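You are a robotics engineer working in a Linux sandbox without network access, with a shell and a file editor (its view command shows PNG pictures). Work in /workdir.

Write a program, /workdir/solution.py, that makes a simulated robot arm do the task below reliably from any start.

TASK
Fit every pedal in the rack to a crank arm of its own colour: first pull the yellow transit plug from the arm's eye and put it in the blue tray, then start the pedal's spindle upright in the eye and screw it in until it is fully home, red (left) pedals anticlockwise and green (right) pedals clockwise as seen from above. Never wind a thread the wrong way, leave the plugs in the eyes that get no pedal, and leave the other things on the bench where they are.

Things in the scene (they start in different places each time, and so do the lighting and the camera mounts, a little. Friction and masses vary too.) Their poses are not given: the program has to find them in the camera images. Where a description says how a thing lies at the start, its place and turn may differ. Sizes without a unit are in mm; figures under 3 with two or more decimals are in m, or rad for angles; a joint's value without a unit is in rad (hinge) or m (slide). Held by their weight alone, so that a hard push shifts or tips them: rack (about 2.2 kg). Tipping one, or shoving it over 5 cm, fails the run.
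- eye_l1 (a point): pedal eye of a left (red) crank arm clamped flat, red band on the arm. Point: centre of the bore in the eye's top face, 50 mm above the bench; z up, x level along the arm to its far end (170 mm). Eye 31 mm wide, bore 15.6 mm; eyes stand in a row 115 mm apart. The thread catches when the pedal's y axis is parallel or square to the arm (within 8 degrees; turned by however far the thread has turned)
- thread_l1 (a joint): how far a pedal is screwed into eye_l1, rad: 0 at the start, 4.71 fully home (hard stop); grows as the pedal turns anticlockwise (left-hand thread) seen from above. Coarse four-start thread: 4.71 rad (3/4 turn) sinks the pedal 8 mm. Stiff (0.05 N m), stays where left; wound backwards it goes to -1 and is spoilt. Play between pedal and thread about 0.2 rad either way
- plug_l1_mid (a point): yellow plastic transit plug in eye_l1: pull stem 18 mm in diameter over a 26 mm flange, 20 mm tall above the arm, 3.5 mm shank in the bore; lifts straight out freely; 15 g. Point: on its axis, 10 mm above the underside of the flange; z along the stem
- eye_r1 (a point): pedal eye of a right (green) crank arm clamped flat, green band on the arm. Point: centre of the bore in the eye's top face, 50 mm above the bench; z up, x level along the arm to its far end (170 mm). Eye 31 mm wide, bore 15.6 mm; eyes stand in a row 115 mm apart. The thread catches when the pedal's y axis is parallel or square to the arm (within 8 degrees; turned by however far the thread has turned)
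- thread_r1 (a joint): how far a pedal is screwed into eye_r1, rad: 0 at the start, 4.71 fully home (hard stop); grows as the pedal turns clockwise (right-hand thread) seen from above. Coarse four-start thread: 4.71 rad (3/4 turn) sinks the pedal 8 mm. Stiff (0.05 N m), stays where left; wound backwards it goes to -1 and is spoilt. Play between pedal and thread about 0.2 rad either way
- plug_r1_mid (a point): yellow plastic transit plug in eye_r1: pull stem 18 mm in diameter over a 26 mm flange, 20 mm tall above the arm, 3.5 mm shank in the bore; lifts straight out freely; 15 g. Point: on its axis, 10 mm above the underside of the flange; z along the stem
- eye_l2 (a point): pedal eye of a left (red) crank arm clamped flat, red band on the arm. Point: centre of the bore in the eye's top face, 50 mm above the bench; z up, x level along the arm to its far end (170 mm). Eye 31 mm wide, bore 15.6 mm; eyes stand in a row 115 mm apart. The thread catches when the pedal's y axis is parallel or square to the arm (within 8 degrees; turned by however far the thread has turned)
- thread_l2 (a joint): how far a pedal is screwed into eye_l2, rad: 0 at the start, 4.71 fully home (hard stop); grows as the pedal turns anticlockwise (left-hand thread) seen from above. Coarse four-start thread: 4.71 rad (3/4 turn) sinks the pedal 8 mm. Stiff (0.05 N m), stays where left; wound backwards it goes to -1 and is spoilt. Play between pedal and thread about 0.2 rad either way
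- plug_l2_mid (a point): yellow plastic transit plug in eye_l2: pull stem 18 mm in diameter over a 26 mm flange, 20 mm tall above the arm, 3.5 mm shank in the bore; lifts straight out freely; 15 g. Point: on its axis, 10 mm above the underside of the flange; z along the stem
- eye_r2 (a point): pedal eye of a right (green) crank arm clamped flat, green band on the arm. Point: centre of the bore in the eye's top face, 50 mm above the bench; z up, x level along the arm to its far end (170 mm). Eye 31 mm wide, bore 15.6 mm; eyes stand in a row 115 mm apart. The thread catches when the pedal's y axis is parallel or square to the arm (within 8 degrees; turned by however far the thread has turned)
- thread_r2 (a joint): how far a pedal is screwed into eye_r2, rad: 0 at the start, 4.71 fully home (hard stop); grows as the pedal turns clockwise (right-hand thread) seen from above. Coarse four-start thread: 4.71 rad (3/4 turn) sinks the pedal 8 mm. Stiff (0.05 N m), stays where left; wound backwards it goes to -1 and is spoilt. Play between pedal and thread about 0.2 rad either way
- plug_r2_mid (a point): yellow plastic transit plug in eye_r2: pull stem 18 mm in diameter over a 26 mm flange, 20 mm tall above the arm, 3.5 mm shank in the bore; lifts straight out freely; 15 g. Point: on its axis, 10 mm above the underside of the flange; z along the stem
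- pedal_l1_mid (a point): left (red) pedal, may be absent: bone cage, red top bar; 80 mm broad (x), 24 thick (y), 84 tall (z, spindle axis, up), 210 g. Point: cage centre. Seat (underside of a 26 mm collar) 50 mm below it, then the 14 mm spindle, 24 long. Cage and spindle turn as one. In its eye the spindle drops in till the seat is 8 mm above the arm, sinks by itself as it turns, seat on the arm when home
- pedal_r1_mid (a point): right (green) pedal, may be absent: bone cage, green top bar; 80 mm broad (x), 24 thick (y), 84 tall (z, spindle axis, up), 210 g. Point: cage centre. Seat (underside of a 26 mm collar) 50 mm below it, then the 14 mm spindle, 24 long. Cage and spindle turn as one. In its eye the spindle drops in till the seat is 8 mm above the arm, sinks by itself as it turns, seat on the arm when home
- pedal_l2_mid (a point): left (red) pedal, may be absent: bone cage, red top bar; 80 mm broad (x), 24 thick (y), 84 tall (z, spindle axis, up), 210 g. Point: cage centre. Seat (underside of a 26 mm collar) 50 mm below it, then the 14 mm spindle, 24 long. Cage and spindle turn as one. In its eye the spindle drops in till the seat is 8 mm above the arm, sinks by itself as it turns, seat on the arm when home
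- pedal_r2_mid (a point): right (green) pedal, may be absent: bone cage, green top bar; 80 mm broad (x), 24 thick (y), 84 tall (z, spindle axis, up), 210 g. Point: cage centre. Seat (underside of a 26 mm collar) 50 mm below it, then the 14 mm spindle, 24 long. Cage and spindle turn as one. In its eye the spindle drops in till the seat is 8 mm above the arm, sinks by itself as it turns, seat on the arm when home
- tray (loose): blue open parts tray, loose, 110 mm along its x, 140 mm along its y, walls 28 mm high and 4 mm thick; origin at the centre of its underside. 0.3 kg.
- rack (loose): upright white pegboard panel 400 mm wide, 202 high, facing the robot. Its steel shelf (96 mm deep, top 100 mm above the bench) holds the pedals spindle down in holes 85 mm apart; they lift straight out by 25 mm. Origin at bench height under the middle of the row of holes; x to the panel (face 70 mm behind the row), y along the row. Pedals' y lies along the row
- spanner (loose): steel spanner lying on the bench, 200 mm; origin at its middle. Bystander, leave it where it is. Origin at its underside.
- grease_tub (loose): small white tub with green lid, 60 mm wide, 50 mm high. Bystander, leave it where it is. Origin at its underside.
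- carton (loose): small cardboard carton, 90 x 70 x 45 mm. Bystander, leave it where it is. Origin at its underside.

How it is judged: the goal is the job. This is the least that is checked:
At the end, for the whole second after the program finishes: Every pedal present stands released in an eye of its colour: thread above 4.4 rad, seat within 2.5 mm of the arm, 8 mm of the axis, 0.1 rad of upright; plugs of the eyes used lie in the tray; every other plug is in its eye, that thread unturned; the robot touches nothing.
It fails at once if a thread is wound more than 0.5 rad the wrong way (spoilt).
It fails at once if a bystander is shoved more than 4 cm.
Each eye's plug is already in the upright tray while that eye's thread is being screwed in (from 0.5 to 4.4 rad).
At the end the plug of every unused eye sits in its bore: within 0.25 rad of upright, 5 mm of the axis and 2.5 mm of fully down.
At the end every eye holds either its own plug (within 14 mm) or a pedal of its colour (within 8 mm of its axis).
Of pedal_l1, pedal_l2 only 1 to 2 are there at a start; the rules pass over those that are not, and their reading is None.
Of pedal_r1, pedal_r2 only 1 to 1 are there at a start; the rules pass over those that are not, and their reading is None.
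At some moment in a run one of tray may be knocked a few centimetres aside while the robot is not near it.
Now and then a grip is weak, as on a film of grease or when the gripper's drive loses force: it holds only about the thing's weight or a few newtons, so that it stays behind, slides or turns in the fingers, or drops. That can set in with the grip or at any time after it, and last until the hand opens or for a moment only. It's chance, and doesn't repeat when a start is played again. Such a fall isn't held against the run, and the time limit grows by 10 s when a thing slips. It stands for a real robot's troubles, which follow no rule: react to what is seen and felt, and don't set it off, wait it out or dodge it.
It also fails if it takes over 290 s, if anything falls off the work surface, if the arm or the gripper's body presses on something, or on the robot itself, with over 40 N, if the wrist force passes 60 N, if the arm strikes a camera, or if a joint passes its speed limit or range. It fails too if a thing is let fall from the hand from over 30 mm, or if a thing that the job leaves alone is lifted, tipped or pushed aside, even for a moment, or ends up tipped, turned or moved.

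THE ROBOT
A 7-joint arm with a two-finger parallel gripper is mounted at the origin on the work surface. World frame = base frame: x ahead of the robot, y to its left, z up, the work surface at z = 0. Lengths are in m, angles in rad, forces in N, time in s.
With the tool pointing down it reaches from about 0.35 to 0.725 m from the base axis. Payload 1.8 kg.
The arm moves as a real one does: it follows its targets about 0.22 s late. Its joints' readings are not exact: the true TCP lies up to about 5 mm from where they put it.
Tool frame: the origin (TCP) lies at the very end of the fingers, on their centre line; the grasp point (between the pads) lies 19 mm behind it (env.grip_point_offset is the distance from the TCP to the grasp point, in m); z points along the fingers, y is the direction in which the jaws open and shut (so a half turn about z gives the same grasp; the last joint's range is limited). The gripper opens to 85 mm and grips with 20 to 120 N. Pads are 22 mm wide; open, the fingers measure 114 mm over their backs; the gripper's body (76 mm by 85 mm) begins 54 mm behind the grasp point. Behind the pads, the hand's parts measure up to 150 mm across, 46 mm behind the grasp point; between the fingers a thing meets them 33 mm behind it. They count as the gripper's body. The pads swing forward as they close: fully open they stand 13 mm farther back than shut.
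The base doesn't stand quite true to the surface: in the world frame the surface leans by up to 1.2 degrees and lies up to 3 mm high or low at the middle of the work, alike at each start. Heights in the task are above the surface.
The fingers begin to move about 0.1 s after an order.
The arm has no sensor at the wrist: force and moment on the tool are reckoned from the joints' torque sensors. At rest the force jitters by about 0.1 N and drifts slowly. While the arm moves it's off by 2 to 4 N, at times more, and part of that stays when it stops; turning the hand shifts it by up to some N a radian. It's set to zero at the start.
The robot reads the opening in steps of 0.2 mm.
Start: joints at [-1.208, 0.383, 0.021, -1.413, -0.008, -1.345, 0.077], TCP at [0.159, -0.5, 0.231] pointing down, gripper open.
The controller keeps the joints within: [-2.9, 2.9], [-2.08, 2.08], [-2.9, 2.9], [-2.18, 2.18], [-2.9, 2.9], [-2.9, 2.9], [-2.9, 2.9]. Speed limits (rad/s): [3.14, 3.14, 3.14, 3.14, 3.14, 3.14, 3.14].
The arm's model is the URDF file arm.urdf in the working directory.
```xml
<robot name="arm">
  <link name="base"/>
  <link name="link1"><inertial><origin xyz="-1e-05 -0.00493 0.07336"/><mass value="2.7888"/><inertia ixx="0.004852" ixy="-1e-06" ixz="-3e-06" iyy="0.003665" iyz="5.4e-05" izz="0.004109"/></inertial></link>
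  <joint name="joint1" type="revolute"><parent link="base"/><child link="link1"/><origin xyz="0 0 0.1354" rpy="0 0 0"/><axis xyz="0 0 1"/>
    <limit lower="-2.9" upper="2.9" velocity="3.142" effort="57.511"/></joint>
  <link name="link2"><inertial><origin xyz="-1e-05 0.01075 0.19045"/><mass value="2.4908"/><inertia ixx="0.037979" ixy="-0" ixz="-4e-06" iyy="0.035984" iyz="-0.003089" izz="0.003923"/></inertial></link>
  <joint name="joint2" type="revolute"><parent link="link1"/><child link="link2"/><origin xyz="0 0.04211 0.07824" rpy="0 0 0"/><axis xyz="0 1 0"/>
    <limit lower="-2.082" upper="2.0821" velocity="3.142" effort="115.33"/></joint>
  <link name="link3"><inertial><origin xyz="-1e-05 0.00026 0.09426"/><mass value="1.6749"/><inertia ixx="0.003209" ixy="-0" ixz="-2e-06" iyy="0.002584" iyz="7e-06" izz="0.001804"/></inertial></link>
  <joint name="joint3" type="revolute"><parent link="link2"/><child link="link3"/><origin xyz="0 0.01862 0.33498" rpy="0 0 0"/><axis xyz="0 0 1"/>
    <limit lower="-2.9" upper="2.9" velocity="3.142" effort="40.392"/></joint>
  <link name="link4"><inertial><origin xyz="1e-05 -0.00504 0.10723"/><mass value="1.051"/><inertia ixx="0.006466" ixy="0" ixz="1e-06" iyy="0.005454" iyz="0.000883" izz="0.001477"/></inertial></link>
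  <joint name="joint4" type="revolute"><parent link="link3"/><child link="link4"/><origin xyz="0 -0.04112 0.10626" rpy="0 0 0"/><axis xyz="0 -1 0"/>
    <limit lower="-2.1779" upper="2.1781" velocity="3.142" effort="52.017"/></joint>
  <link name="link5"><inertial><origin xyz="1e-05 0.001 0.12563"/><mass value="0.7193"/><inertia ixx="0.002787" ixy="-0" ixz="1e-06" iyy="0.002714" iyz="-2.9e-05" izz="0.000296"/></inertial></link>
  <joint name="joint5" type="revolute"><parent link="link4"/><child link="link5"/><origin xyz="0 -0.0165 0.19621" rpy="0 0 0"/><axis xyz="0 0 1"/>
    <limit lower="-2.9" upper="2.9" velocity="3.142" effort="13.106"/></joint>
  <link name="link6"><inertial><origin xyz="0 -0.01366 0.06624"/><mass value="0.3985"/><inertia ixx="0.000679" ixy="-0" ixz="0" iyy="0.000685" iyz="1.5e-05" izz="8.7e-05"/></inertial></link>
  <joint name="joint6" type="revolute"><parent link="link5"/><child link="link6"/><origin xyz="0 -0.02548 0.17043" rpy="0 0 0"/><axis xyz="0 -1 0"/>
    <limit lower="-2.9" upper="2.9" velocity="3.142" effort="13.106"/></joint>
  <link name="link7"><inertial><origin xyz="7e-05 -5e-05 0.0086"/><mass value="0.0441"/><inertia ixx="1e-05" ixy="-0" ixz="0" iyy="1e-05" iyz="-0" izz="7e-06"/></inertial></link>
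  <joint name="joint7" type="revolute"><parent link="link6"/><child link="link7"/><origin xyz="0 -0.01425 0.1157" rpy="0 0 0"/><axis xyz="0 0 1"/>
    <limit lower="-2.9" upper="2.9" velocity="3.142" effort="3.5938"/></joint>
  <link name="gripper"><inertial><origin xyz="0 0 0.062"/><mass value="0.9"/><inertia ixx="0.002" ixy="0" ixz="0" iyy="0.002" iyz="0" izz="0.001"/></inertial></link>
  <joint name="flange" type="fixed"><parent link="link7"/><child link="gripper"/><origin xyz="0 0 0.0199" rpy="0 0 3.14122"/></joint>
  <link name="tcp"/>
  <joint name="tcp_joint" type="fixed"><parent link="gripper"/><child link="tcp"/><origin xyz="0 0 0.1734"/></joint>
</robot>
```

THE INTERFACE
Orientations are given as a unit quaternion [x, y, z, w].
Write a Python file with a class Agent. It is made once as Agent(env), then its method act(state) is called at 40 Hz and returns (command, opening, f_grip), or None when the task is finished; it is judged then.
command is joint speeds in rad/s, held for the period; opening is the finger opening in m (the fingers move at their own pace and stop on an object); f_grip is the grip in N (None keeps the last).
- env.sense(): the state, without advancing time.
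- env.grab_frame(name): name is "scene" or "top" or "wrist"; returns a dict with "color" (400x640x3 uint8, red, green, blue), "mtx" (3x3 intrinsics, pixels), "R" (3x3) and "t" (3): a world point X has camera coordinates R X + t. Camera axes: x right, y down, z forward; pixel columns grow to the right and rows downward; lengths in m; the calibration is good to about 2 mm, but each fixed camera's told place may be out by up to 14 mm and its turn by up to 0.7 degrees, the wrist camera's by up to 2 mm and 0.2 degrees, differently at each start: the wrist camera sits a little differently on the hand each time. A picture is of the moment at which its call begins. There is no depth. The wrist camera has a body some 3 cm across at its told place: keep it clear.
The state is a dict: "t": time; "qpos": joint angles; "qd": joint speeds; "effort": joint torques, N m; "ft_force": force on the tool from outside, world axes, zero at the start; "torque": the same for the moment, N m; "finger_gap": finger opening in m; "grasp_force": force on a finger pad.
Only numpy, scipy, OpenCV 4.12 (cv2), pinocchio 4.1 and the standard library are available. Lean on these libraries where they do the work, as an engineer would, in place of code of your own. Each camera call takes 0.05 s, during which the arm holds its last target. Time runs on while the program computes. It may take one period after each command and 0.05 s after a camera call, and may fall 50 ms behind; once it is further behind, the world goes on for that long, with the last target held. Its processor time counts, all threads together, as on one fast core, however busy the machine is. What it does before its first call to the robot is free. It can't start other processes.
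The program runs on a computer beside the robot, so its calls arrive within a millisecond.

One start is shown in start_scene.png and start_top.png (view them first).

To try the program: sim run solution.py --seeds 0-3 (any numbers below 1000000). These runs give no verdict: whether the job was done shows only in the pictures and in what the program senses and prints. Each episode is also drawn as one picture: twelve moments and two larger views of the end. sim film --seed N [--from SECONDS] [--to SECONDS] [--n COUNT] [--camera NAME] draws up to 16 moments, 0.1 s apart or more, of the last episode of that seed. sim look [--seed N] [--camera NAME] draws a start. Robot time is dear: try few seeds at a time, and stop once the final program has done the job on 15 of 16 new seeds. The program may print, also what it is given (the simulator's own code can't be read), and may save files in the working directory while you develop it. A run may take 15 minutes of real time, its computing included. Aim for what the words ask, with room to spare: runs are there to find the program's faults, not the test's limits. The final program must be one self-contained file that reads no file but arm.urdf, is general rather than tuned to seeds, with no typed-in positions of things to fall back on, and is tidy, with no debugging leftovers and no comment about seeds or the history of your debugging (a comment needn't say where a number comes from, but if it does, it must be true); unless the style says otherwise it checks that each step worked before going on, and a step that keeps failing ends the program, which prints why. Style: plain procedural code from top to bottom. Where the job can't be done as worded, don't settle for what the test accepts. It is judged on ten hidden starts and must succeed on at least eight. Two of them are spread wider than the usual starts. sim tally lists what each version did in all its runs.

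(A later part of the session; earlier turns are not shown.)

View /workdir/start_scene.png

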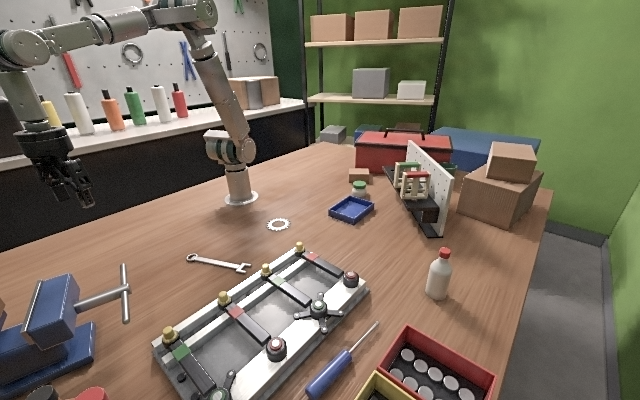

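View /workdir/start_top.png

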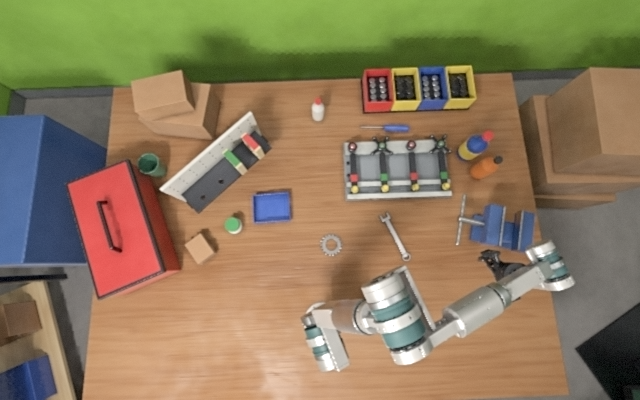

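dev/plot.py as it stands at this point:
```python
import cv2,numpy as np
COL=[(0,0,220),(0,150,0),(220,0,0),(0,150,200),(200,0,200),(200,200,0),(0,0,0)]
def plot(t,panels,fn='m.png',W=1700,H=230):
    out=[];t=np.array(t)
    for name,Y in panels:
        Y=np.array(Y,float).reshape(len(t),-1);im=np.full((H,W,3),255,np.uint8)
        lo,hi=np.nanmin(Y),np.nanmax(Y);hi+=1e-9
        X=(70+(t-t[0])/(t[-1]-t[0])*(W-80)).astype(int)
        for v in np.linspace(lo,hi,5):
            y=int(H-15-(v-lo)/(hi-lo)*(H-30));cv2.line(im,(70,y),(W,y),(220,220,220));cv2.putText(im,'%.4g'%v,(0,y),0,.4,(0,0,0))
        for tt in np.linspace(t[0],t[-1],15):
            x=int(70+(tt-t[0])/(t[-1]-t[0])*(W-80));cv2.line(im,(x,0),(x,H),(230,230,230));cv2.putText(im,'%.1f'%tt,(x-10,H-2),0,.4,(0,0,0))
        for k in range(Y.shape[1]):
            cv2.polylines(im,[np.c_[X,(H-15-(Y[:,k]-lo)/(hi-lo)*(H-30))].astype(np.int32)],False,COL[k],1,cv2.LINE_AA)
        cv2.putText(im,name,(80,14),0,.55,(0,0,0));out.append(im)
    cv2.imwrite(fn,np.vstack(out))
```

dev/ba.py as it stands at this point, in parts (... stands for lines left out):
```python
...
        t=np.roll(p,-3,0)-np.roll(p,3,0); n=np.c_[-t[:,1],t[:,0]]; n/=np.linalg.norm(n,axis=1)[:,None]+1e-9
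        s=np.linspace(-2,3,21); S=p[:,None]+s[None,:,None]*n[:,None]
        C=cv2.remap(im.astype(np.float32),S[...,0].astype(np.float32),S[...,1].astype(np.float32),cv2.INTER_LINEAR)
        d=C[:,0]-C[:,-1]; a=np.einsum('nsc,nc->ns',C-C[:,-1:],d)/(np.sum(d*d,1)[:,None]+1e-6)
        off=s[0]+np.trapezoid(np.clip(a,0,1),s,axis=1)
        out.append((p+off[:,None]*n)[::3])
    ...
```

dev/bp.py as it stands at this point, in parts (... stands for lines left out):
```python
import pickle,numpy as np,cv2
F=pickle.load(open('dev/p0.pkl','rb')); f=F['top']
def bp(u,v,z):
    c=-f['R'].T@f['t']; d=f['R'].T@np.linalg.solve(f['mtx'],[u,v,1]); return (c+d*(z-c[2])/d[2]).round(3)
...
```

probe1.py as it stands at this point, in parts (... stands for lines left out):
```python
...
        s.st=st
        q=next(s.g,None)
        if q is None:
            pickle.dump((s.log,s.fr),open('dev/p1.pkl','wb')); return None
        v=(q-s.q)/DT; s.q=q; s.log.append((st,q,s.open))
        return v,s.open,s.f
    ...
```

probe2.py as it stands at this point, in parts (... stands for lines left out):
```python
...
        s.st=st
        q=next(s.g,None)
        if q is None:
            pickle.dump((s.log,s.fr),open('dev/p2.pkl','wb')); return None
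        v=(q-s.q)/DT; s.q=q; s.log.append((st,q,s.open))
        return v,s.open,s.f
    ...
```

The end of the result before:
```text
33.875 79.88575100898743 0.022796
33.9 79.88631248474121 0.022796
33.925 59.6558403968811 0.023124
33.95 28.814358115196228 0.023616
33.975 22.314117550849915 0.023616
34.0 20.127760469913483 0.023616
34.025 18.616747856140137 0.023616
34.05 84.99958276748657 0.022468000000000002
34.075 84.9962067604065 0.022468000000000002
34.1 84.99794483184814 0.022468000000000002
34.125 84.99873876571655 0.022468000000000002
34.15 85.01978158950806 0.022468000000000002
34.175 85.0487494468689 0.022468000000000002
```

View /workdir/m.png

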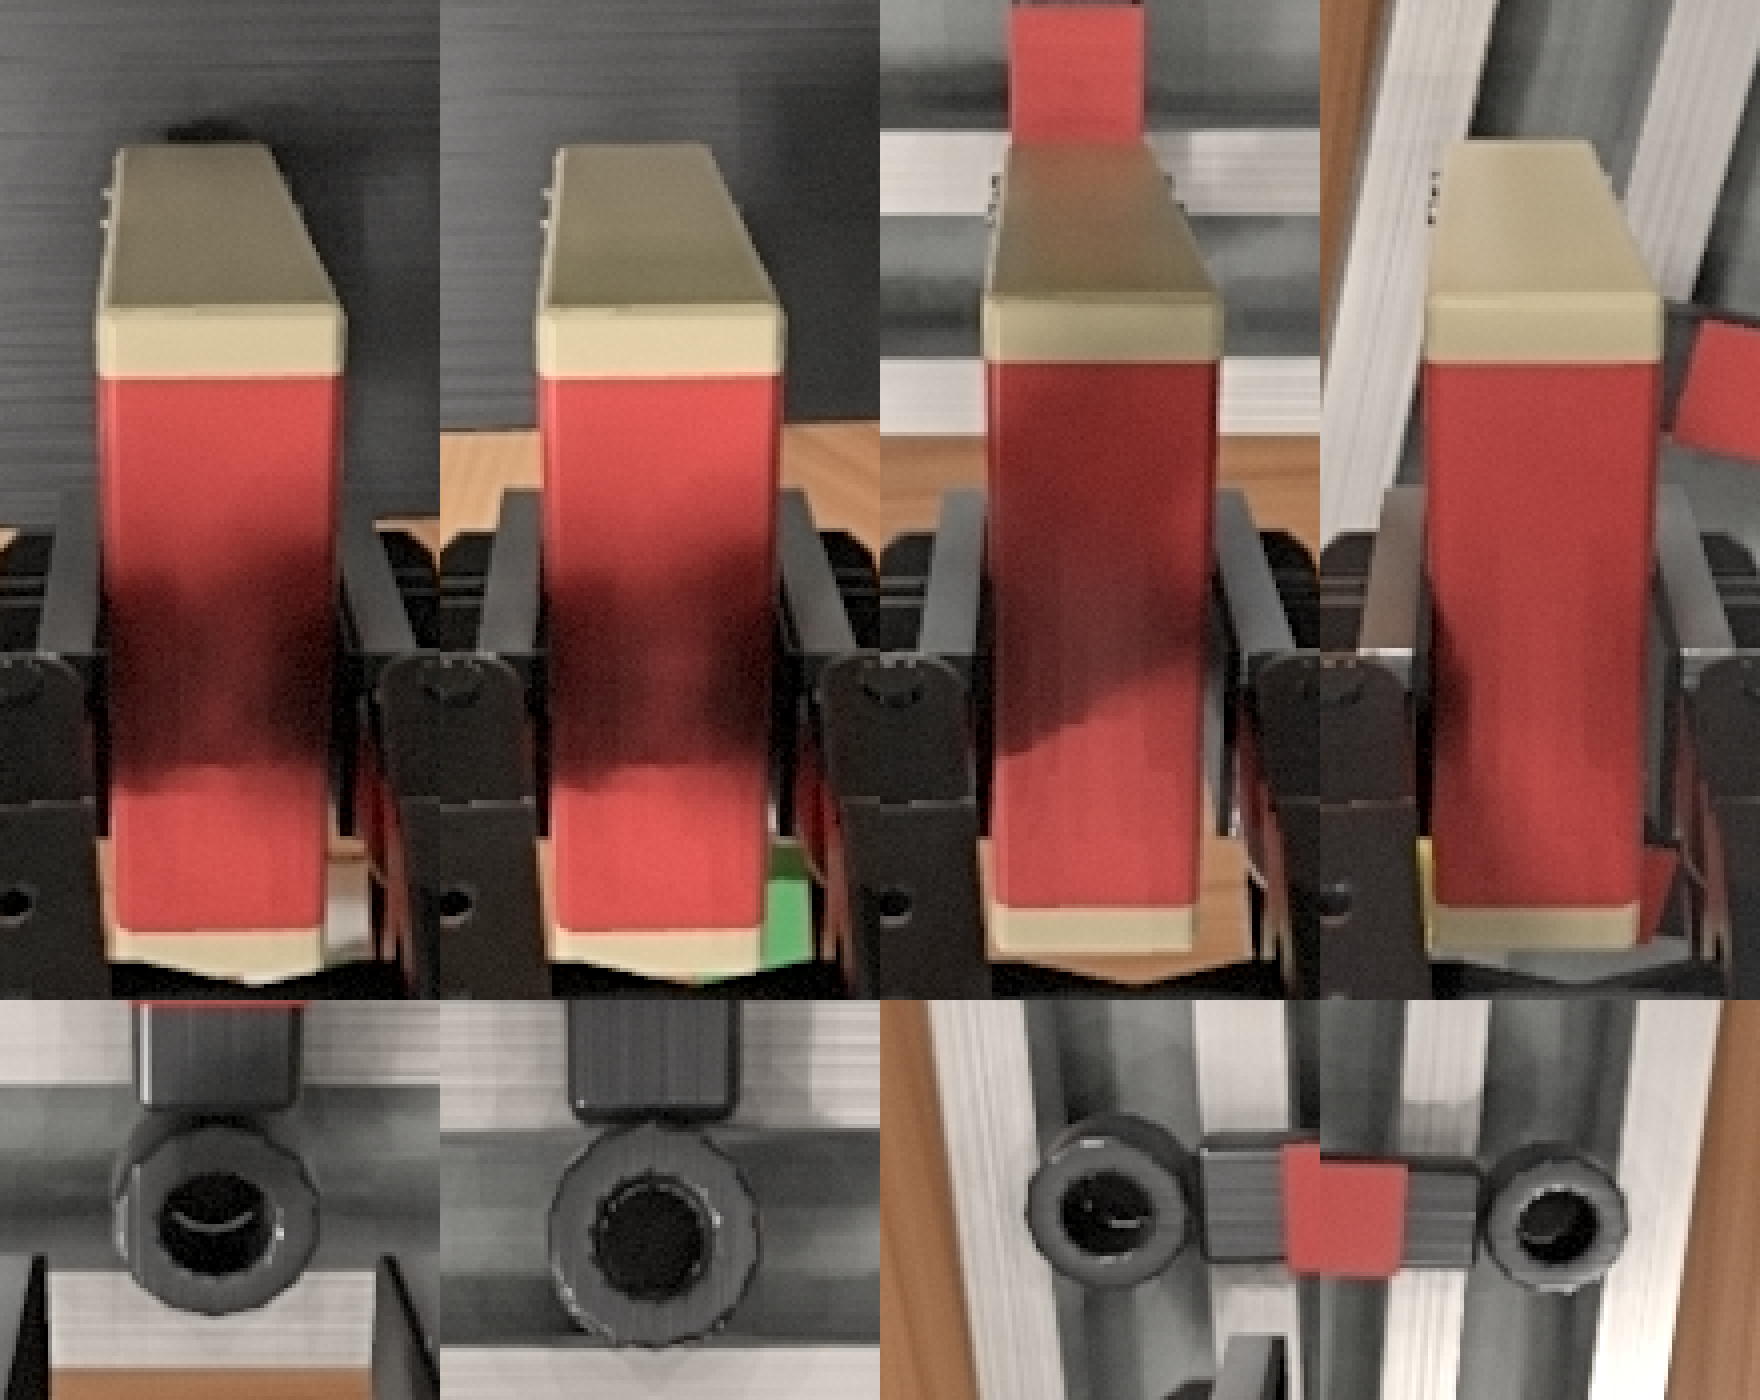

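```bash
cd /workdir; cat > solution.py <<'E'
"""Fit the pedals in the rack to crank arms of their own colour.

The top camera gives rough places. Wrist views of the cranks and the pedals then
calibrate the arm, the wrist camera and the lean of the bench in one fit, and all
later work is done in that bench frame (z up from the surface).

Every step is a generator that yields one joint target per control period.
A pose is a 4x4 matrix, or a vector (x, y, z, yaw, pitch, roll). The hand frame
lies at the TCP, with z back along the fingers and x towards the wrist camera.
"""
from itertools import combinations
from types import SimpleNamespace

import cv2
import numpy as np
import pinocchio as pin
from scipy.optimize import least_squares

cv2.setNumThreads(1)

DT = 0.025
MODEL = pin.buildModelFromUrdf("arm.urdf")
DATA = MODEL.createData()
TCP = MODEL.getFrameId("tcp")
FLIP = np.diag([1.0, -1.0, -1.0, 1.0])
JOINT_LIMIT = np.array([2.9, 2.08, 2.9, 2.18, 2.9, 2.9, 2.9]) - 0.03
JOINT_SPEED = 2.6
WRIST_RANGE = 2.75          # how far the last joint is wound
SAFE_FORCE = 25.0           # a free move stops at this force

EYE_Z = 0.050
EYE_PITCH = 0.115
BAND_X = 0.045              # from the bore to the middle of the colour band
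THREAD_TURN = 4.71
THREAD_DEPTH = 0.008
THREAD_PLAY = 0.2
THREAD_SENSE = {"red": 1, "green": -1}
SHELF_Z = 0.100
PEDAL_TOP = 0.092           # pedal frame: origin at the seat, z along the spindle
PEDAL_FOOT = np.array([[0.0395, 0.0, 0.008]])   # lower edge of the cage's end face
SPINDLE = 0.024
PEDAL_GRASP_Z = 0.059       # TCP above the seat
PLUG_GRASP_Z = 0.007        # TCP above the eye
TRAY_HALF = np.array([0.055, 0.070])
TRAY_RIM = 0.028
CLEAR_Z = 0.245             # TCP height that clears the rack

PEDAL_GRIP, PEDAL_OPENING = 80.0, 0.050
PLUG_GRIP, PLUG_OPENING = 30.0, 0.040
TRIES = 4

# Hue range (OpenCV units), least saturation and least value of each colour.
COLOURS = {"red": (171, 6, 90, 25), "green": (42, 82, 55, 25),
           "yellow": (22, 36, 105, 45), "blue": (102, 128, 80, 35)}

# Expected size of each calibration error.
CAL_SIGMA = np.r_[[0.005] * 7,              # joint readings
                  [0.0015] * 3, [0.002] * 3,    # wrist camera's place and turn
                  0.004, 1.0, 1.0,          # its focal length (share) and centre (pixels)
                  0.003, 0.012, 0.012]      # height and lean of the bench

robot = SimpleNamespace()


class Failed(Exception):
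    """A step that cannot be completed."""


# ---------------------------------------------------------------- geometry

def pose(x=0.0, y=0.0, z=0.0, yaw=0.0, pitch=0.0, roll=0.0):
    T = np.eye(4)
    T[:3, :3] = pin.rpy.rpyToMatrix(roll, pitch, yaw)
    T[:3, 3] = x, y, z
    return T


def apply(T, points):
    return points @ T[:3, :3].T + T[:3, 3]


def wrap(angle, period=2 * np.pi):
    return (angle + period / 2) % period - period / 2


def heading(angle):
    return np.array([np.cos(angle), np.sin(angle)])


def bearing(vector):
    return np.arctan2(vector[1], vector[0])


def outward(yaw, xy):
    """Of yaw and its opposite, the one that points away from the base."""
    return bearing(xy) + wrap(yaw - bearing(xy), np.pi)


def box(xs, ys, zs):
    return np.array([[x, y, z] for x in xs for y in ys for z in zs])


BAND = box((BAND_X - 0.0131, BAND_X + 0.0131), (-0.0124, 0.0124), (-0.0026,))
BAR = box((-0.0322, 0.0322), (-0.012, 0.012), (PEDAL_TOP - 0.007, PEDAL_TOP))


# -------------------------------------------------------------- kinematics

def nominal_hand(q):
    pin.framesForwardKinematics(MODEL, DATA, q)
    return DATA.oMf[TCP].homogeneous @ FLIP


def bench_from_base(cal):
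    return pose(z=cal[16], pitch=cal[17], roll=cal[18], x=0.5) @ pose(x=-0.5)


def hand_pose(q, cal=None):
    cal = robot.cal if cal is None else cal
    return bench_from_base(cal) @ nominal_hand(q + cal[:7])


def solve_joints(hand, q):
    """Joints near q that put the hand at a pose, the third joint kept still; None if there are none."""
    goal = np.linalg.inv(bench_from_base(robot.cal)) @ hand
    q = q + robot.cal[:7]
    for _ in range(40):
        now = nominal_hand(q)
        error = np.r_[goal[:3, 3] - now[:3, 3], pin.log3(goal[:3, :3] @ now[:3, :3].T)]
        if np.linalg.norm(error) < 1e-5:
            q = q - robot.cal[:7]
            return q if np.all(np.abs(q) < JOINT_LIMIT) else None
        J = pin.computeFrameJacobian(MODEL, DATA, q, TCP, pin.LOCAL_WORLD_ALIGNED)
        J[:, 2] = 0
        step = J.T @ np.linalg.solve(J @ J.T + 1e-6 * np.eye(6), error)
        q = q + step / max(1.0, np.abs(step).max() / 0.3)
    return None


def tool_vector(q):
    """Pose vector of the steered frame: the hand, or the pedal it holds."""
    T = hand_pose(q) @ robot.tool
    roll, pitch, yaw = pin.rpy.matrixToRpy(T[:3, :3])
    wound = q[0] - q[6]
    return np.r_[T[:3, 3], wound + wrap(yaw - wound), pitch, roll]


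def joints_for(vector, q):
    joints = solve_joints(pose(*vector) @ np.linalg.inv(robot.tool), q)
    if joints is None:
        raise Failed(f"the pose {np.round(vector, 3)} is out of reach")
    return joints


# ------------------------------------------------------------------ motion

def force():
    return np.asarray(robot.state["ft_force"])


def gap():
    return robot.state["finger_gap"]


def wait(seconds):
    for _ in range(round(seconds / DT)):
        yield robot.q


def settle():
    """Wait until the arm has caught up with its target."""
    yield from wait(0.3)
    for _ in range(30):
        if np.abs(robot.state["qd"]).max() < 0.012:
            break
        yield robot.q


def align_target():
    """Take the resting arm's readings as its target; the arm must touch nothing."""
    readings = []
    for _ in range(10):
        readings.append(robot.state["qpos"])
        yield robot.q
    robot.q = np.mean(readings, axis=0)


def move(xy=None, z=None, yaw=None, speed=0.35):
    """Move the steered frame in a straight line and set it upright. False if it met something."""
    start = tool_vector(robot.q)
    goal = np.r_[start[:2] if xy is None else xy[:2], start[2] if z is None else z,
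                 start[3] if yaw is None else yaw, 0.0, 0.0]
    distance = np.linalg.norm(goal[:3] - start[:3])
    turn = np.abs(goal[3:] - start[3:]).max()
    steps = round(max(0.2, distance / speed, 1.8 * distance ** 0.5, turn / 1.3, 0.8 * turn ** 0.5) / DT)
    rest = force()
    for u in np.linspace(0, 1, steps + 1)[1:]:
        joints = joints_for(start + (goal - start) * u * u * (3 - 2 * u), robot.q)
        while np.abs(joints - robot.q).max() > 1e-9:
            yield joints
        if np.linalg.norm(force() - rest) > SAFE_FORCE:
            yield from relax()
            return False
    return True


def relax():
    """Pull the target back to where the arm is."""
    joints = np.array(robot.state["qpos"])
    while np.abs(joints - robot.q).max() > 1e-9:
        yield joints


def travel(xy, z, yaw, over):
    """Go to a pose without dipping below the height `over` on the way."""
    here = tool_vector(robot.q)
    legs = [(None, over, None)] if here[2] < over - 0.005 else []
    legs += [(xy, max(z, over), yaw)] + ([(xy, z, yaw)] if z < over else [])
    for leg in legs:
        if not (yield from move(*leg)):
            raise Failed(f"the arm ran into something on its way to {np.round(xy, 3)}")


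def lower(z, speed, limit):
    """Go straight down to z, or until the upward force has grown by `limit`. True on contact."""
    vector = tool_vector(robot.q)
    rest = force()
    for height in np.r_[np.arange(vector[2], z, -speed * DT), [z] * 10]:
        vector[2] = height
        yield joints_for(vector, robot.q)
        change = force() - rest
        if change[2] > limit or np.linalg.norm(change) > SAFE_FORCE:
            yield from relax()
            return True
    return False


def close_hand(grip):
    robot.opening, robot.grip = 0.0, grip
    yield from wait(0.25)
    for _ in range(40):
        before = gap()
        yield from wait(0.1)
        if before - gap() < 0.0003:
            break


def open_hand(opening):
    robot.opening, robot.tool = opening, np.eye(4)
    for _ in range(60):
        yield robot.q
        if gap() > opening - 0.003:
            break


# ------------------------------------------------------------------ vision

def take_view(name):
    q = np.array(robot.env.sense()["qpos"])
    frame = robot.env.grab_frame(name)
    told = np.eye(4)
    told[:3, :3], told[:3, 3] = frame["R"].T, -frame["R"].T @ frame["t"]
    mount = np.linalg.inv(nominal_hand(q)) @ told if name == "wrist" else None
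    return SimpleNamespace(rgb=frame["color"].astype(np.float32), K=np.array(frame["mtx"]),
                           hsv=cv2.cvtColor(frame["color"], cv2.COLOR_RGB2HSV),
                           q=q, told=told, mount=mount)


def look():
    yield from settle()
    view = take_view("wrist")
    yield robot.q
    return view


def camera(view, cal=None):
    """Calibrated intrinsics and bench-frame pose of the camera that took a view."""
    cal = robot.cal if cal is None else cal
    if view.mount is None:
        return view.K, bench_from_base(cal) @ view.told
    K = view.K * [1 + cal[13], 1 + cal[13], 1]
    K[:2, 2] += cal[14:16]
    return K, hand_pose(view.q, cal) @ view.mount @ pose(*cal[7:13])


def project(cam, points):
    K, T = cam
    rays = (points - T[:3, 3]) @ T[:3, :3] @ K.T
    return rays[:, :2] / rays[:, 2:]


def on_level(cam, pixels, z):
    """Where the rays through pixels meet the level z."""
    K, T = cam
    rays = np.c_[pixels, np.ones(len(pixels))] @ np.linalg.inv(K).T @ T[:3, :3].T
    return T[:2, 3] + rays[:, :2] * (z - T[2, 3]) / rays[:, 2:]


def colour_mask(view, colour):
    low, high, saturation, value = COLOURS[colour]
    h, s, v = cv2.split(view.hsv)
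    hue = (h >= low) & (h <= high) if low < high else (h >= low) | (h <= high)
    mask = (hue & (s >= saturation) & (v >= value)).astype(np.uint8)
    return cv2.morphologyEx(mask, cv2.MORPH_OPEN, np.ones((3, 3)))


def sample(view, pixels):
    pixels = pixels.astype(np.float32)
    return cv2.remap(view.rgb, pixels[..., 0], pixels[..., 1], cv2.INTER_LINEAR,
                     borderMode=cv2.BORDER_REPLICATE)


def sharpen(view, points, normals):
    """Shift edge points along their normals to where the colour is half way across the edge."""
    offsets = np.linspace(-2.5, 2.5, 21)
    colours = sample(view, points[:, None] + offsets[:, None] * normals[:, None])
    colours = colours - colours[:, -1:]
    inside = np.einsum("nsc,nc->ns", colours, colours[:, 0]) / (np.sum(colours[:, :1] ** 2, axis=2) + 1e-6)
    return points + normals * (offsets[0] + 5.0 * np.clip(inside, 0, 1).mean(axis=1))[:, None]


def outlines(view, colour):
    """Sub-pixel outline of every patch of a colour."""
    found = []
    for contour in cv2.findContours(colour_mask(view, colour), cv2.RETR_EXTERNAL, cv2.CHAIN_APPROX_NONE)[0]:
        if len(contour) >= 10:
            points = contour[:, 0].astype(float)
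            along = np.roll(points, -2, axis=0) - np.roll(points, 2, axis=0)
            normals = along[:, ::-1] * [-1, 1] / (np.linalg.norm(along, axis=1)[:, None] + 1e-9)
            found.append(sharpen(view, points + 0.5 * normals, normals)[::1 + len(points) // 80])
    return found


def patches(view, colour, z):
    """Every patch of a colour as a rectangle on the level z: centre, length, width and direction."""
    cam = camera(view)
    found = []
    for outline in outlines(view, colour):
        xy, (a, b), degrees = cv2.minAreaRect(on_level(cam, outline, z).astype(np.float32))
        found.append(SimpleNamespace(xy=np.array(xy), length=max(a, b), width=min(a, b), colour=colour,
                                     yaw=np.radians(degrees + 90 * (b > a)), outline=outline))
    return found


def edge_error(cam, points, outline):
    """Signed pixel distance of an outline from the silhouette of a convex body."""
    corners = project(cam, points)
    hull = corners[cv2.convexHull(corners.astype(np.float32), returnPoints=False)[:, 0]]
    normals = (np.roll(hull, -1, axis=0) - hull)[:, ::-1] * [1, -1]
    normals /= np.linalg.norm(normals, axis=1)[:, None] + 1e-12
    return (outline @ normals.T - np.sum(normals * hull, axis=1)).max(axis=1)


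def match(view, colour, points, reach):
    """Outline of a body seen whole within `reach` of where it is expected, or None."""
    cam = camera(view)
    expected = cv2.convexHull(project(cam, points).astype(np.float32))
    gate = reach * cam[0][0, 0] / np.linalg.norm(points.mean(axis=0) - cam[1][:3, 3])
    middle = np.array(cv2.minAreaRect(expected)[0])
    for outline in outlines(view, colour):
        seen = outline.astype(np.float32)
        whole = outline.min() > 2 and np.all(outline.max(axis=0) < np.array(view.rgb.shape[1::-1]) - 3)
        if (whole and np.linalg.norm(cv2.minAreaRect(seen)[0] - middle) < gate
                and 0.8 < cv2.contourArea(seen) / cv2.contourArea(expected) < 1.25):
            return outline
    return None


def fit(errors, guess, sigma):
    """Robust least squares on pixel errors, with a prior of width sigma round the guess."""
    guess, sigma = np.asarray(guess, float), np.asarray(sigma, float)
    result = least_squares(lambda u: np.r_[errors(guess + u * sigma), 0.5 * u], np.zeros(len(guess)),
                           loss="soft_l1", f_scale=0.5, ftol=1e-4, max_nfev=40)
    best = guess + result.x * sigma
    return best, np.median(np.abs(errors(best)))


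def locate(view, thing, shape, sigma, reach):
    """Correct the x, y, z and yaw of an upright thing from one view. False if it is not there."""
    outline = match(view, thing.colour, apply(pose(*thing.at), shape), reach)
    if outline is None:
        return False
    cam = camera(view)
    at, error = fit(lambda v: edge_error(cam, apply(pose(*v), shape), outline), thing.at, sigma)
    if error < 1.0:
        thing.at = at
    return error < 1.0


def plugs_in(view, z):
    return [p.xy for p in patches(view, "yellow", z) if 0.012 < p.width and p.length < 0.05]


def find_row(view):
    """Middle of the row of four plugs and the direction of the arms, or None."""
    plugs = np.array(plugs_in(view, EYE_Z + 0.008))
    for a, b in combinations(plugs, 2):
        inner = [np.linalg.norm(plugs - (a + (b - a) * k / 3), axis=1).min() for k in (1, 2)]
        if abs(np.linalg.norm(b - a) - 3 * EYE_PITCH) < 0.025 and max(inner) < 0.012:
            return np.r_[(a + b) / 2, outward(bearing(b - a) + np.pi / 2, a + b)]
    return None


def eye_place(row, index):
    return np.r_[row[:2] + heading(row[2] + np.pi / 2) * (index - 1.5) * EYE_PITCH, EYE_Z, row[2]]


def find_pedals(view):
    """Pedals standing at the height of the rack's shelf, told by their coloured top bars."""
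    bars = [p for colour in THREAD_SENSE for p in patches(view, colour, SHELF_Z + PEDAL_TOP)
            if 0.054 < p.length < 0.080 and 0.016 < p.width < 0.038 and 0.3 < np.linalg.norm(p.xy) < 0.8]
    return [SimpleNamespace(colour=p.colour, at=np.r_[p.xy, SHELF_Z, outward(p.yaw, p.xy)]) for p in bars]


def find_tray(view):
    for p in patches(view, "blue", TRAY_RIM):
        if np.abs([p.width, p.length] - 2 * TRAY_HALF).max() < 0.02 and np.linalg.norm(p.xy) < 0.75:
            return np.r_[p.xy, 0.0, p.yaw + np.pi / 2]
    return None


def see_held_pedal(view, colour):
    """Pose in the hand of the pedal between the fingers, or None if there is none."""
    K, T = camera(view)
    cam = K, np.linalg.inv(hand_pose(view.q)) @ T
    slot = box((-0.06, 0.06), (-0.014, 0.014), (0.0, 0.045))
    near = [o for o in outlines(view, colour) if np.mean(edge_error(cam, slot, o) < 0) > 0.7]
    if not near or not 0.019 < gap() < 0.027:
        return None
    outline = max(near, key=lambda o: cv2.contourArea(o.astype(np.float32)))

    def held(v):
        return pose(v[0], v[1], v[2], v[3], v[4]) @ pose(z=-PEDAL_TOP)

    def bar_errors(v):
        return edge_error(cam, apply(held(v), BAR), outline)

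    sigma = [0.01, 0.0005, 0.01, 0.01, 0.2]
    best, error = fit(bar_errors, [0, 0, PEDAL_TOP - PEDAL_GRASP_Z, 0, 0], sigma)
    if error > 1.0 or np.ptp(outline[:, 1]) < 0.8 * np.ptp(project(cam, apply(held(best), BAR))[:, 1]):
        return None

    # The foot of the cage, far down the pedal, fixes its lean better than the bar does.
    foot, corner = project(cam, apply(held(best), np.r_[PEDAL_FOOT, PEDAL_FOOT + [0, 0, 0.084]]))
    if corner[1] - foot[1] > 15:
        rows = foot[1] + np.arange(-9, 9.1, 0.25)
        strip = sample(view, np.dstack(np.meshgrid(foot[0] + np.arange(-9, 10), rows))).mean(axis=1)
        row = rows[4 + np.argmax(np.linalg.norm(strip[8:] - strip[:-8], axis=1))]
        best, _ = fit(lambda v: np.r_[bar_errors(v), [project(cam, apply(held(v), PEDAL_FOOT))[0, 1] - row] * 10],
                      best, sigma)
    return held(best)


# ------------------------------------------------------------------ survey

def calibrate(views, row, eyes, pedals):
    """Fit the calibration and the places of the eyes and pedals to all the wrist views at once."""
    things = [(eye, BAND) for eye in eyes] + [(pedal, BAR) for pedal in pedals]
    sightings = [(i, k, match(view, thing.colour, apply(pose(*thing.at), shape), 0.02))
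                 for i, view in enumerate(views) for k, (thing, shape) in enumerate(things)]
    sightings = [(i, k, outline[::2]) for i, k, outline in sightings if outline is not None]

    def places(v):
        return ([eye_place(v[19:22], k) for k in range(4)]
                + [np.r_[x, y, SHELF_Z, yaw] for x, y, yaw in v[22:].reshape(-1, 3)])

    def errors(v):
        cams = [camera(view, v[:19]) for view in views]
        bodies = [apply(pose(*at), shape) for at, (_, shape) in zip(places(v), things)]
        return np.concatenate([edge_error(cams[i], bodies[k], outline) for i, k, outline in sightings])

    guess = np.concatenate([robot.cal, row] + [pedal.at[[0, 1, 3]] for pedal in pedals])
    best, error = fit(errors, guess, np.r_[CAL_SIGMA, [0.03, 0.03, 0.2] * (1 + len(pedals))])
    print(f"calibrated on {len(sightings)} sightings, median error {error:.2f} px")
    if error > 0.8 or len(sightings) < 10:
        raise Failed("the wrist views do not agree with each other")
    robot.cal = best[:19]
    for (thing, _), at in zip(things, places(best)):
        thing.at = at


def survey_cranks(row):
    """Look at the cranks from several sides. Returns the views, the row and the eyes."""
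    yield from travel(row[:2], CLEAR_Z, row[2], CLEAR_Z)
    yield from settle()
    yield from align_target()
    views = [(yield from look())]
    row = find_row(views[0])
    if row is None:
        raise Failed("the wrist camera does not see a row of four plugs")
    eyes = [SimpleNamespace(at=eye_place(row, k)) for k in range(4)]
    bands = [p for colour in THREAD_SENSE for p in patches(views[0], colour, EYE_Z) if p.width > 0.015]
    for eye in eyes:
        spot = eye.at[:2] + BAND_X * heading(row[2])
        eye.colour = next((p.colour for p in bands if np.linalg.norm(p.xy - spot) < 0.015), None)
        if eye.colour is None:
            raise Failed("a crank arm shows no colour band")
    for along, turn in ((-0.03, np.pi / 2), (0.0, 0.0), (0.06, -np.pi / 2)):
        xy = row[:2] + 0.03 * heading(row[2]) + along * heading(row[2] + np.pi / 2)
        yield from travel(xy, 0.14, row[2] + turn, 0.14)
        views.append((yield from look()))
    return views, row, eyes


def survey_rack(guesses):
    """Look at the rack from several places. Returns the views and the pedals."""
    middle = np.mean([pedal.at for pedal in guesses], axis=0)
    xy, yaw = middle[:2] - 0.03 * heading(middle[3]), middle[3]
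    views, pedals = [], []
    for along, z, turn in ((-0.06, 0.31, 0.0), (0.06, 0.31, 0.0), (0.0, 0.28, -np.pi / 2)):
        yield from travel(xy + along * heading(yaw + np.pi / 2), z, yaw + turn, CLEAR_Z)
        views.append((yield from look()))
        for pedal in find_pedals(views[-1]):
            in_row = abs((pedal.at[:2] - middle[:2]) @ heading(yaw)) < 0.06
            if in_row and all(np.linalg.norm(pedal.at[:2] - other.at[:2]) > 0.04 for other in pedals):
                pedals.append(pedal)
    if not pedals:
        raise Failed("the wrist camera sees no pedal in the rack")
    return views, pedals


def assign(pedals, eyes):
    """Give each pedal the nearest free eye of its colour."""
    free = sorted(eyes, key=lambda eye: np.linalg.norm(eye.at[:2]))
    for pedal in pedals:
        pedal.eye = next((eye for eye in free if eye.colour == pedal.colour), None)
        if pedal.eye is None:
            raise Failed(f"there is no eye left for a {pedal.colour} pedal")
        free = [eye for eye in free if eye is not pedal.eye]


# ------------------------------------------------------------------- plugs

def holds_plug():
    return 0.012 < gap() < 0.030


def look_at_tray(tray, yaw):
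    """Find the tray afresh, as it may have been knocked. Returns the plugs in it, in its own frame."""
    for z in (0.18, CLEAR_Z, 0.30):
        yield from travel(tray.at[:2] - 0.04 * heading(yaw), z, yaw, 0.18)
        view = yield from look()
        at = find_tray(view)
        if at is not None:
            tray.at = at
            plugs = [(xy - at[:2]) @ pose(*at)[:2, :2] for xy in plugs_in(view, 0.015)]
            return [xy for xy in plugs if np.all(np.abs(xy) < TRAY_HALF)]
    raise Failed("the tray cannot be seen")


def put_in_tray(tray):
    """Set the held plug down on the freest spot in the tray. True if it is seen there afterwards."""
    before = yield from look_at_tray(tray, tray.hand_yaw)
    if not holds_plug():
        return False
    yaw = tray.hand_yaw + wrap(tray.at[3] - tray.hand_yaw, np.pi / 2)
    jaws = np.abs(heading(yaw + np.pi / 2 - tray.at[3]))
    room = TRAY_HALF - 0.030 - 0.014 * jaws
    spots = box((-1, 0, 1), (-1, 0, 1), (0,))[:, :2] * room
    spot = max(spots, key=lambda s: min([0.05] + [np.linalg.norm(s - p) for p in before])
               - 0.1 * np.linalg.norm(s * jaws) + 0.05 * np.linalg.norm(s * (1 - jaws)))
    xy = tray.at[:2] + pose(*tray.at)[:2, :2] @ spot
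    yield from travel(xy, 0.05, yaw, 0.10)
    yield from lower(0.019, 0.04, 6.0)
    yield from open_hand(gap() + 0.012)
    yield from move(z=0.10)
    robot.opening = PLUG_OPENING
    after = yield from look_at_tray(tray, tray.hand_yaw)
    return any(np.linalg.norm(p - spot) < 0.03 for p in after)


def remove_plug(eye, tray):
    for _ in range(TRIES):
        robot.opening = PLUG_OPENING
        yield from travel(eye.at[:2], 0.11, eye.at[3], 0.11)
        view = yield from look()
        locate(view, eye, BAND, [0.002, 0.002, 0.0003, 0.002], 0.008)
        if all(np.linalg.norm(xy - eye.at[:2]) > 0.012 for xy in plugs_in(view, EYE_Z + 0.008)):
            raise Failed("a plug was lost")
        yield from move(eye.at[:2], EYE_Z + PLUG_GRASP_Z)
        yield from settle()
        yield from close_hand(PLUG_GRIP)
        yield from move(z=0.11)
        if holds_plug() and (yield from put_in_tray(tray)):
            print(f"plug of a {eye.colour} eye is in the tray")
            return
        print("the plug did not reach the tray")
    raise Failed("a plug could not be brought to the tray")


# ------------------------------------------------------------------ pedals

def grasp_pedal(pedal):
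    """From above an upright pedal, go down and close on its top bar. True if it is in the hand."""
    yield from move(pedal.at[:2], pedal.at[2] + PEDAL_TOP + 0.010, pedal.at[3])
    if not (yield from move(z=pedal.at[2] + PEDAL_GRASP_Z, speed=0.08)):
        return False
    yield from settle()
    yield from close_hand(PEDAL_GRIP)
    return (yield from track_pedal(pedal))


def track_pedal(pedal):
    """Measure how the pedal lies in the hand and steer its frame from now on. False if it is gone."""
    view = yield from look()
    held = see_held_pedal(view, pedal.colour)
    if held is None:
        return False
    robot.tool = held
    pedal.at = tool_vector(view.q)[:4]
    return True


def release_pedal(pedal):
    yield from open_hand(PEDAL_OPENING)
    yield from move(z=pedal.at[2] + PEDAL_TOP + 0.025)


def take_from_rack(pedal):
    robot.opening = PEDAL_OPENING
    for _ in range(TRIES):
        yield from travel(pedal.at[:2], CLEAR_Z, pedal.at[3], CLEAR_Z)
        view = yield from look()
        if not locate(view, pedal, BAR, [0.005, 0.005, 0.001, 0.2], 0.02):
            raise Failed(f"the {pedal.colour} pedal is not in its place")
        home = pedal.at.copy()
        if (yield from grasp_pedal(pedal)):
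            yield from move(z=SHELF_Z + SPINDLE + 0.012)
            if (yield from track_pedal(pedal)) and pedal.at[2] > SHELF_Z + SPINDLE + 0.007:
                return
            yield from lower(SHELF_Z, 0.03, 5.0)
        print(f"the {pedal.colour} pedal did not come with the hand")
        pedal.at = home
        yield from release_pedal(pedal)
    raise Failed(f"the {pedal.colour} pedal could not be lifted out of the rack")


def carry_to_eye(pedal):
    eye = pedal.eye
    front = pedal.at[:2] - 0.10 * heading(pedal.at[3])
    yield from travel(front, pedal.at[2] + 0.01, pedal.at[3], 0.0)
    yield from travel(eye.at[:2], EYE_Z + SPINDLE + 0.015, eye.at[3], EYE_Z + PEDAL_TOP + SPINDLE + 0.02)


def start_spindle(pedal):
    """Lower the spindle into the bore, feeling round the expected spot if it lands on the rim."""
    eye = pedal.eye
    rings = [radius * heading(angle) for radius, count in ((0.0012, 6), (0.0025, 10))
             for angle in np.arange(count) * 2 * np.pi / count]
    for offset in [np.zeros(2)] * 2 + rings:
        if not (yield from track_pedal(pedal)):
            return False
        yield from move(eye.at[:2] + offset, eye.at[2] + SPINDLE + 0.003, eye.at[3])
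        yield from settle()
        if not (yield from lower(eye.at[2] + SPINDLE - 0.004, 0.008, 5.0)):
            yield from lower(eye.at[2] + THREAD_DEPTH - 0.002, 0.012, 5.0)
        if not (yield from track_pedal(pedal)):
            return False
        if pedal.at[2] < eye.at[2] + THREAD_DEPTH + 0.004:
            return True
        print("the spindle missed the bore")
        yield from move(z=eye.at[2] + SPINDLE + 0.004)
    raise Failed("the spindle does not go into the bore")


def turn_stroke(pedal):
    """Turn the held pedal the way of its thread as far as the wrist allows. True at the hard stop."""
    sense = THREAD_SENSE[pedal.colour]
    vector = tool_vector(robot.q)
    first_yaw, first_gap = vector[3], gap()
    rest, rest_torque = force(), robot.state["torque"][2]
    rate, stopped = 0.0, False
    while -sense * robot.q[6] < WRIST_RANGE:
        turned = pedal.turned + sense * (vector[3] - first_yaw)
        wanted = 1.3 if turned < THREAD_TURN - 0.1 and -sense * robot.q[6] < WRIST_RANGE - 0.15 else 0.35
        rate += np.clip(wanted - rate, -6 * DT, 4 * DT)
        change = force() - rest
        vector[3] += sense * rate * DT
        vector[2] += DT * (0.0003 * change[2] - rate * THREAD_DEPTH / THREAD_TURN * (0 < turned < THREAD_TURN))
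        yield joints_for(vector, robot.q)
        torque = robot.state["torque"][2] - rest_torque
        rest_torque += 0.02 * torque
        stopped = -sense * torque > 0.5
        if stopped or gap() > first_gap + 0.003 or np.linalg.norm(change) > SAFE_FORCE:
            yield from relax()
            break
    yield from settle()
    pedal.at = tool_vector(np.array(robot.state["qpos"]))[:4]
    pedal.turned += sense * (pedal.at[3] - first_yaw)
    return stopped


def inspect_pedal(pedal):
    """Look down on the released pedal in its eye, and correct its height and the count of its turn."""
    expected = pedal.at[3]
    pedal.at[:2] = pedal.eye.at[:2]
    view = yield from look()
    if not locate(view, pedal, BAR, [0.0005, 0.0005, 0.005, 0.5], 0.02):
        return False
    pedal.turned += THREAD_SENSE[pedal.colour] * wrap(pedal.at[3] - expected, np.pi)
    return True


def screw_home(pedal):
    eye, sense = pedal.eye, THREAD_SENSE[pedal.colour]
    pedal.turned, holding = 0.0, True
    for _ in range(2 * TRIES):
        stopped = holding and (yield from turn_stroke(pedal))
        yield from release_pedal(pedal)
        if not stopped:
            # The same grasp, wound back by as many half turns as the wrist allows.
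            spare = WRIST_RANGE - sense * robot.q[6]
            pedal.at[3] -= sense * np.pi * (spare // np.pi)
            yield from move(eye.at[:2], yaw=pedal.at[3])
        if not (yield from inspect_pedal(pedal)):
            raise Failed(f"the {pedal.colour} pedal cannot be seen in its eye")
        height = pedal.at[2] - eye.at[2]
        print(f"{pedal.colour} pedal turned {pedal.turned:.2f} rad, seat {1000 * height:.1f} mm above the arm"
              + (", at the stop" if stopped else ""))
        if stopped and pedal.turned > THREAD_TURN - 0.1 and height < 0.002:
            return
        holding = yield from grasp_pedal(pedal)
    raise Failed(f"the {pedal.colour} pedal does not screw home")


def fit_pedal(pedal):
    yield from take_from_rack(pedal)
    yield from carry_to_eye(pedal)
    if not (yield from start_spindle(pedal)):
        raise Failed("the pedal was lost")
    yield from screw_home(pedal)


# ----------------------------------------------------------------- the job

def do_job():
    top = take_view("top")
    row, guesses, tray = find_row(top), find_pedals(top), SimpleNamespace(at=find_tray(top))
    if row is None or not guesses or tray.at is None:
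        raise Failed("the top camera does not show the cranks, the pedals and the tray")

    crank_views, row, eyes = yield from survey_cranks(row)
    rack_views, pedals = yield from survey_rack(guesses)
    calibrate(crank_views + rack_views, row, eyes, pedals)
    assign(pedals, eyes)
    print("pedals in the rack:", ", ".join(pedal.colour for pedal in pedals))

    tray.hand_yaw = pedals[0].at[3] - 2.0   # keeps the wrist camera away from the rack
    yield from travel(tray.at[:2], CLEAR_Z, tray.hand_yaw, CLEAR_Z)
    for pedal in pedals:
        yield from remove_plug(pedal.eye, tray)
    for pedal in pedals:
        yield from fit_pedal(pedal)
    yield from move(z=CLEAR_Z)
    yield from settle()
    print("all pedals are home")


class Agent:
    def __init__(self, env):
        robot.env, robot.state = env, env.sense()
        robot.q = np.array(robot.state["qpos"])
        robot.cal, robot.tool = np.zeros(len(CAL_SIGMA)), np.eye(4)
        robot.opening, robot.grip = 0.085, PLUG_GRIP
        self.job = do_job()

    def act(self, state):
        robot.state = state
        try:
            target = next(self.job)
        except StopIteration:
            return None
        except Failed as reason:
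            print("giving up:", reason)
            return None
        step = target - robot.q
        step = step / max(1.0, np.abs(step).max() / (JOINT_SPEED * DT))
        robot.q = robot.q + step
        return step / DT, robot.opening, robot.grip
E
cat > dev/tail.py <<'E'

# ---- development logging
import pickle, builtins, hashlib, traceback
np.set_printoptions(precision=4,suppress=True,linewidth=200)
def print(*a): builtins.print('%.1f'%robot.state['t'],*a)
_L=[];_V=[];_tv=take_view
def take_view(name):
    v=_tv(name);d=dict(vars(v));d['rgb']=v.rgb.astype(np.uint8);d.pop('hsv');d.update(t=robot.state['t'],name=name,cal=robot.cal.copy(),gap=gap());_V.append(d);return v
_sh=see_held_pedal
def see_held_pedal(v,c):
    h=_sh(v,c)
    print('   held',None if h is None else (np.r_[h[:3,3]*1000,np.degrees(pin.rpy.matrixToRpy(h[:3,:3]))].round(1),'seat',((hand_pose(v.q)@h)[:3,3]*1000).round(1)))
    return h
_lo=locate
def locate(v,t,*a):
    b=t.at.copy();r=_lo(v,t,*a);print('   locate',t.colour,r,((t.at-b)*1000).round(1),(t.at*1000).round(1));return r
_A=Agent
class Agent(_A):
    weak=False
    def act(s,st):
        try: r=_A.act(s,st)
        except Exception: builtins.print(traceback.format_exc()); r=None
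        _L.append((st,robot.q,robot.opening))
        w=robot.opening==0 and len(_L)>45 and all(a[2]==0 for a in _L[-40:]) and st['grasp_force']<.6*robot.grip
        if w!=s.weak: print('   WEAK' if w else '   weak ends',round(st['grasp_force'],1),round(gap()*1000,1))
        s.weak=w
        if r is None:
            n='dev/run_'+hashlib.md5(_V[0]['told'].round(3).tobytes()).hexdigest()[:4]+'.pkl'
            print(n,robot.cal);pickle.dump((_L,_V),open(n,'wb'))
        return r
E
cat > dev/go.sh <<'E'
cd /workdir; cat solution.py dev/tail.py $2 > logged.py; sim run logged.py --seeds $1
E
cat > dev/lib.py <<'E'
import sys,pickle,os;os.chdir('/workdir');sys.path[:0]=['/workdir','/workdir/dev']
from solution import *
import solution as S
from plot import plot
np.set_printoptions(precision=4,suppress=True,linewidth=200)
robot.cal=np.zeros(19);robot.tool=np.eye(4)
def load(n):
    L,V=pickle.load(open(f'dev/run_{n}.pkl','rb'));W=[]
    for d in V:
        v=SimpleNamespace(**d);v.hsv=cv2.cvtColor(v.rgb,cv2.COLOR_RGB2HSV);v.img=v.rgb[:,:,::-1].copy();v.rgb=v.rgb.astype(np.float32);W.append(v)
    return L,W
def sheet(V,fn='m.png',n=3):
    I=[]
    for v in V:
        i=v.img.copy();cv2.putText(i,'%.1f'%v.t,(5,20),0,.7,(0,255,255),2);I.append(i)
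    I+=[I[0]*0]*(-len(I)%n);cv2.imwrite(fn,np.vstack([np.hstack(I[k:k+n]) for k in range(0,len(I),n)]))
def trace(L,a,b,fn='m2.png'):
    l=[x for x in L if a<x[0]['t']<b]
    plot([x[0]['t'] for x in l],[('F',[x[0]['ft_force'] for x in l]),('Tz',[x[0]['torque'][2] for x in l]),('gf',[x[0]['grasp_force'] for x in l]),('gap',[x[0]['finger_gap'] for x in l]),('z',[nominal_hand(x[0]['qpos'])[2,3] for x in l]),('q7',[x[0]['qpos'][6] for x in l])],fn,H=180)
E
cat > dev/t1.py <<'E'
from lib import *
def mk(f,q):
    told=np.eye(4);told[:3,:3]=f['R'].T;told[:3,3]=-f['R'].T@f['t']
    return SimpleNamespace(rgb=f['color'].astype(np.float32),K=f['mtx'],hsv=cv2.cvtColor(f['color'],cv2.COLOR_RGB2HSV),q=q,told=told,mount=None if q is None else np.linalg.inv(nominal_hand(q))@told)
top=mk(pickle.load(open('dev/p0.pkl','rb'))['top'],None)
print(find_row(top),find_pedals(top),find_tray(top))
A=[mk(f,s['qpos']) for f,s,_ in pickle.load(open('dev/p1.pkl','rb'))[1]]
fr=pickle.load(open('dev/p2.pkl','rb'))[1];B=[mk(f,s['qpos']) for f,s,_ in fr]
row=find_row(A[1]);print(row);P=find_pedals(A[10]);print(P)
eyes=[SimpleNamespace(at=eye_place(row,k),colour=c) for k,c in enumerate(['green','red','red','green'])]
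import time;t=time.time()
calibrate(A[1:7]+A[10:14]+B[6:11],row,eyes,P);print(time.time()-t,robot.cal,eyes,P)
px={6:(333.5,245),7:(323,99),8:(246.3,222.5),9:(399,196.3)}
s=least_squares(lambda X:np.concatenate([project(camera(B[i]),X[None])[0]-p for i,p in px.items()]),eyes[2].at[:3]);print('bore',(s.x-eyes[2].at[:3])*1000,s.fun)
for i in range(12,17):
    robot.state=fr[i][1];h=see_held_pedal(B[i],'red');print(i,None if h is None else (h[:3,3]*1000,np.degrees(pin.rpy.matrixToRpy(h[:3,:3])),(hand_pose(B[i].q)@h)[:3,3],np.degrees(pin.rpy.matrixToRpy((hand_pose(B[i].q)@h)[:3,:3]))))
print(find_tray(A[9]),find_tray(B[5]),plugs_in(B[5],.015))
E
python3 dev/t1.py
```

```text
None [namespace(colour='red', at=array([0.4979, 0.4342, 0.1   , 0.4584])), namespace(colour='green', at=array([0.5418, 0.359 , 0.1   , 0.6203]))] [ 0.337  -0.6363  0.      4.4426]
[ 0.5048 -0.3066 -0.0573]
[namespace(colour='red', at=array([0.4837, 0.433 , 0.1   , 0.579 ])), namespace(colour='green', at=array([0.5296, 0.3644, 0.1   , 0.5851]))]
calibrated on 36 sightings, median error 0.34 px
0.6140601634979248 [-0.0002 -0.0109  0.0014 -0.008  -0.0001  0.0032  0.004  -0.0017 -0.0005 -0.0002  0.0015  0.0022  0.0021 -0.0029 -0.0037 -0.2919 -0.004  -0.0154  0.0068] [namespace(at=array([ 0.4948, -0.4766,  0.05  , -0.0602]), colour='green'), namespace(at=array([ 0.5017, -0.3619,  0.05  , -0.0602]), colour='red'), namespace(at=array([ 0.5087, -0.2471,  0.05  , -0.0602]), colour='red'), namespace(at=array([ 0.5156, -0.1323,  0.05  , -0.0602]), colour='green')] [namespace(colour='red', at=array([0.4778, 0.4356, 0.1   , 0.5852])), namespace(colour='green', at=array([0.5247, 0.3654, 0.1   , 0.5866]))]
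bore [ 0.0083  0.0445 -2.6049] [-0.1737  0.0968  0.0471  0.2501  0.1283  0.1721 -0.3859 -0.0298]
12 (array([  1.477 ,   0.1724, -61.2848]), array([ 0.    , -0.5937,  0.759 ]), array([0.4795, 0.436 , 0.0997]), array([ 0.0077, -1.9204, 33.0308]))
13 (array([  0.8036,   0.1948, -61.7562]), array([-0.    , -0.2951,  0.6013]), array([0.4784, 0.4349, 0.1409]), array([-0.0048, -1.5963, 32.8224]))
14 (array([  0.5687,   0.1912, -65.2281]), array([ 0.    , -0.023 ,  0.0236]), array([ 0.5085, -0.2464,  0.0717]), array([ 0.3772, -1.2608, -3.6367]))
15 (array([  0.4439,   0.2434, -64.9734]), array([0.    , 0.1125, 0.0462]), array([ 0.5094, -0.2467,  0.0555]), array([ 0.239 , -1.2348, -3.5342]))
16 None
[0.4157 0.0338 0.     3.0334] [0.4156 0.0346 0.     3.0318] [array([0.4239, 0.0286]), array([ 0.5178, -0.1605])]
```

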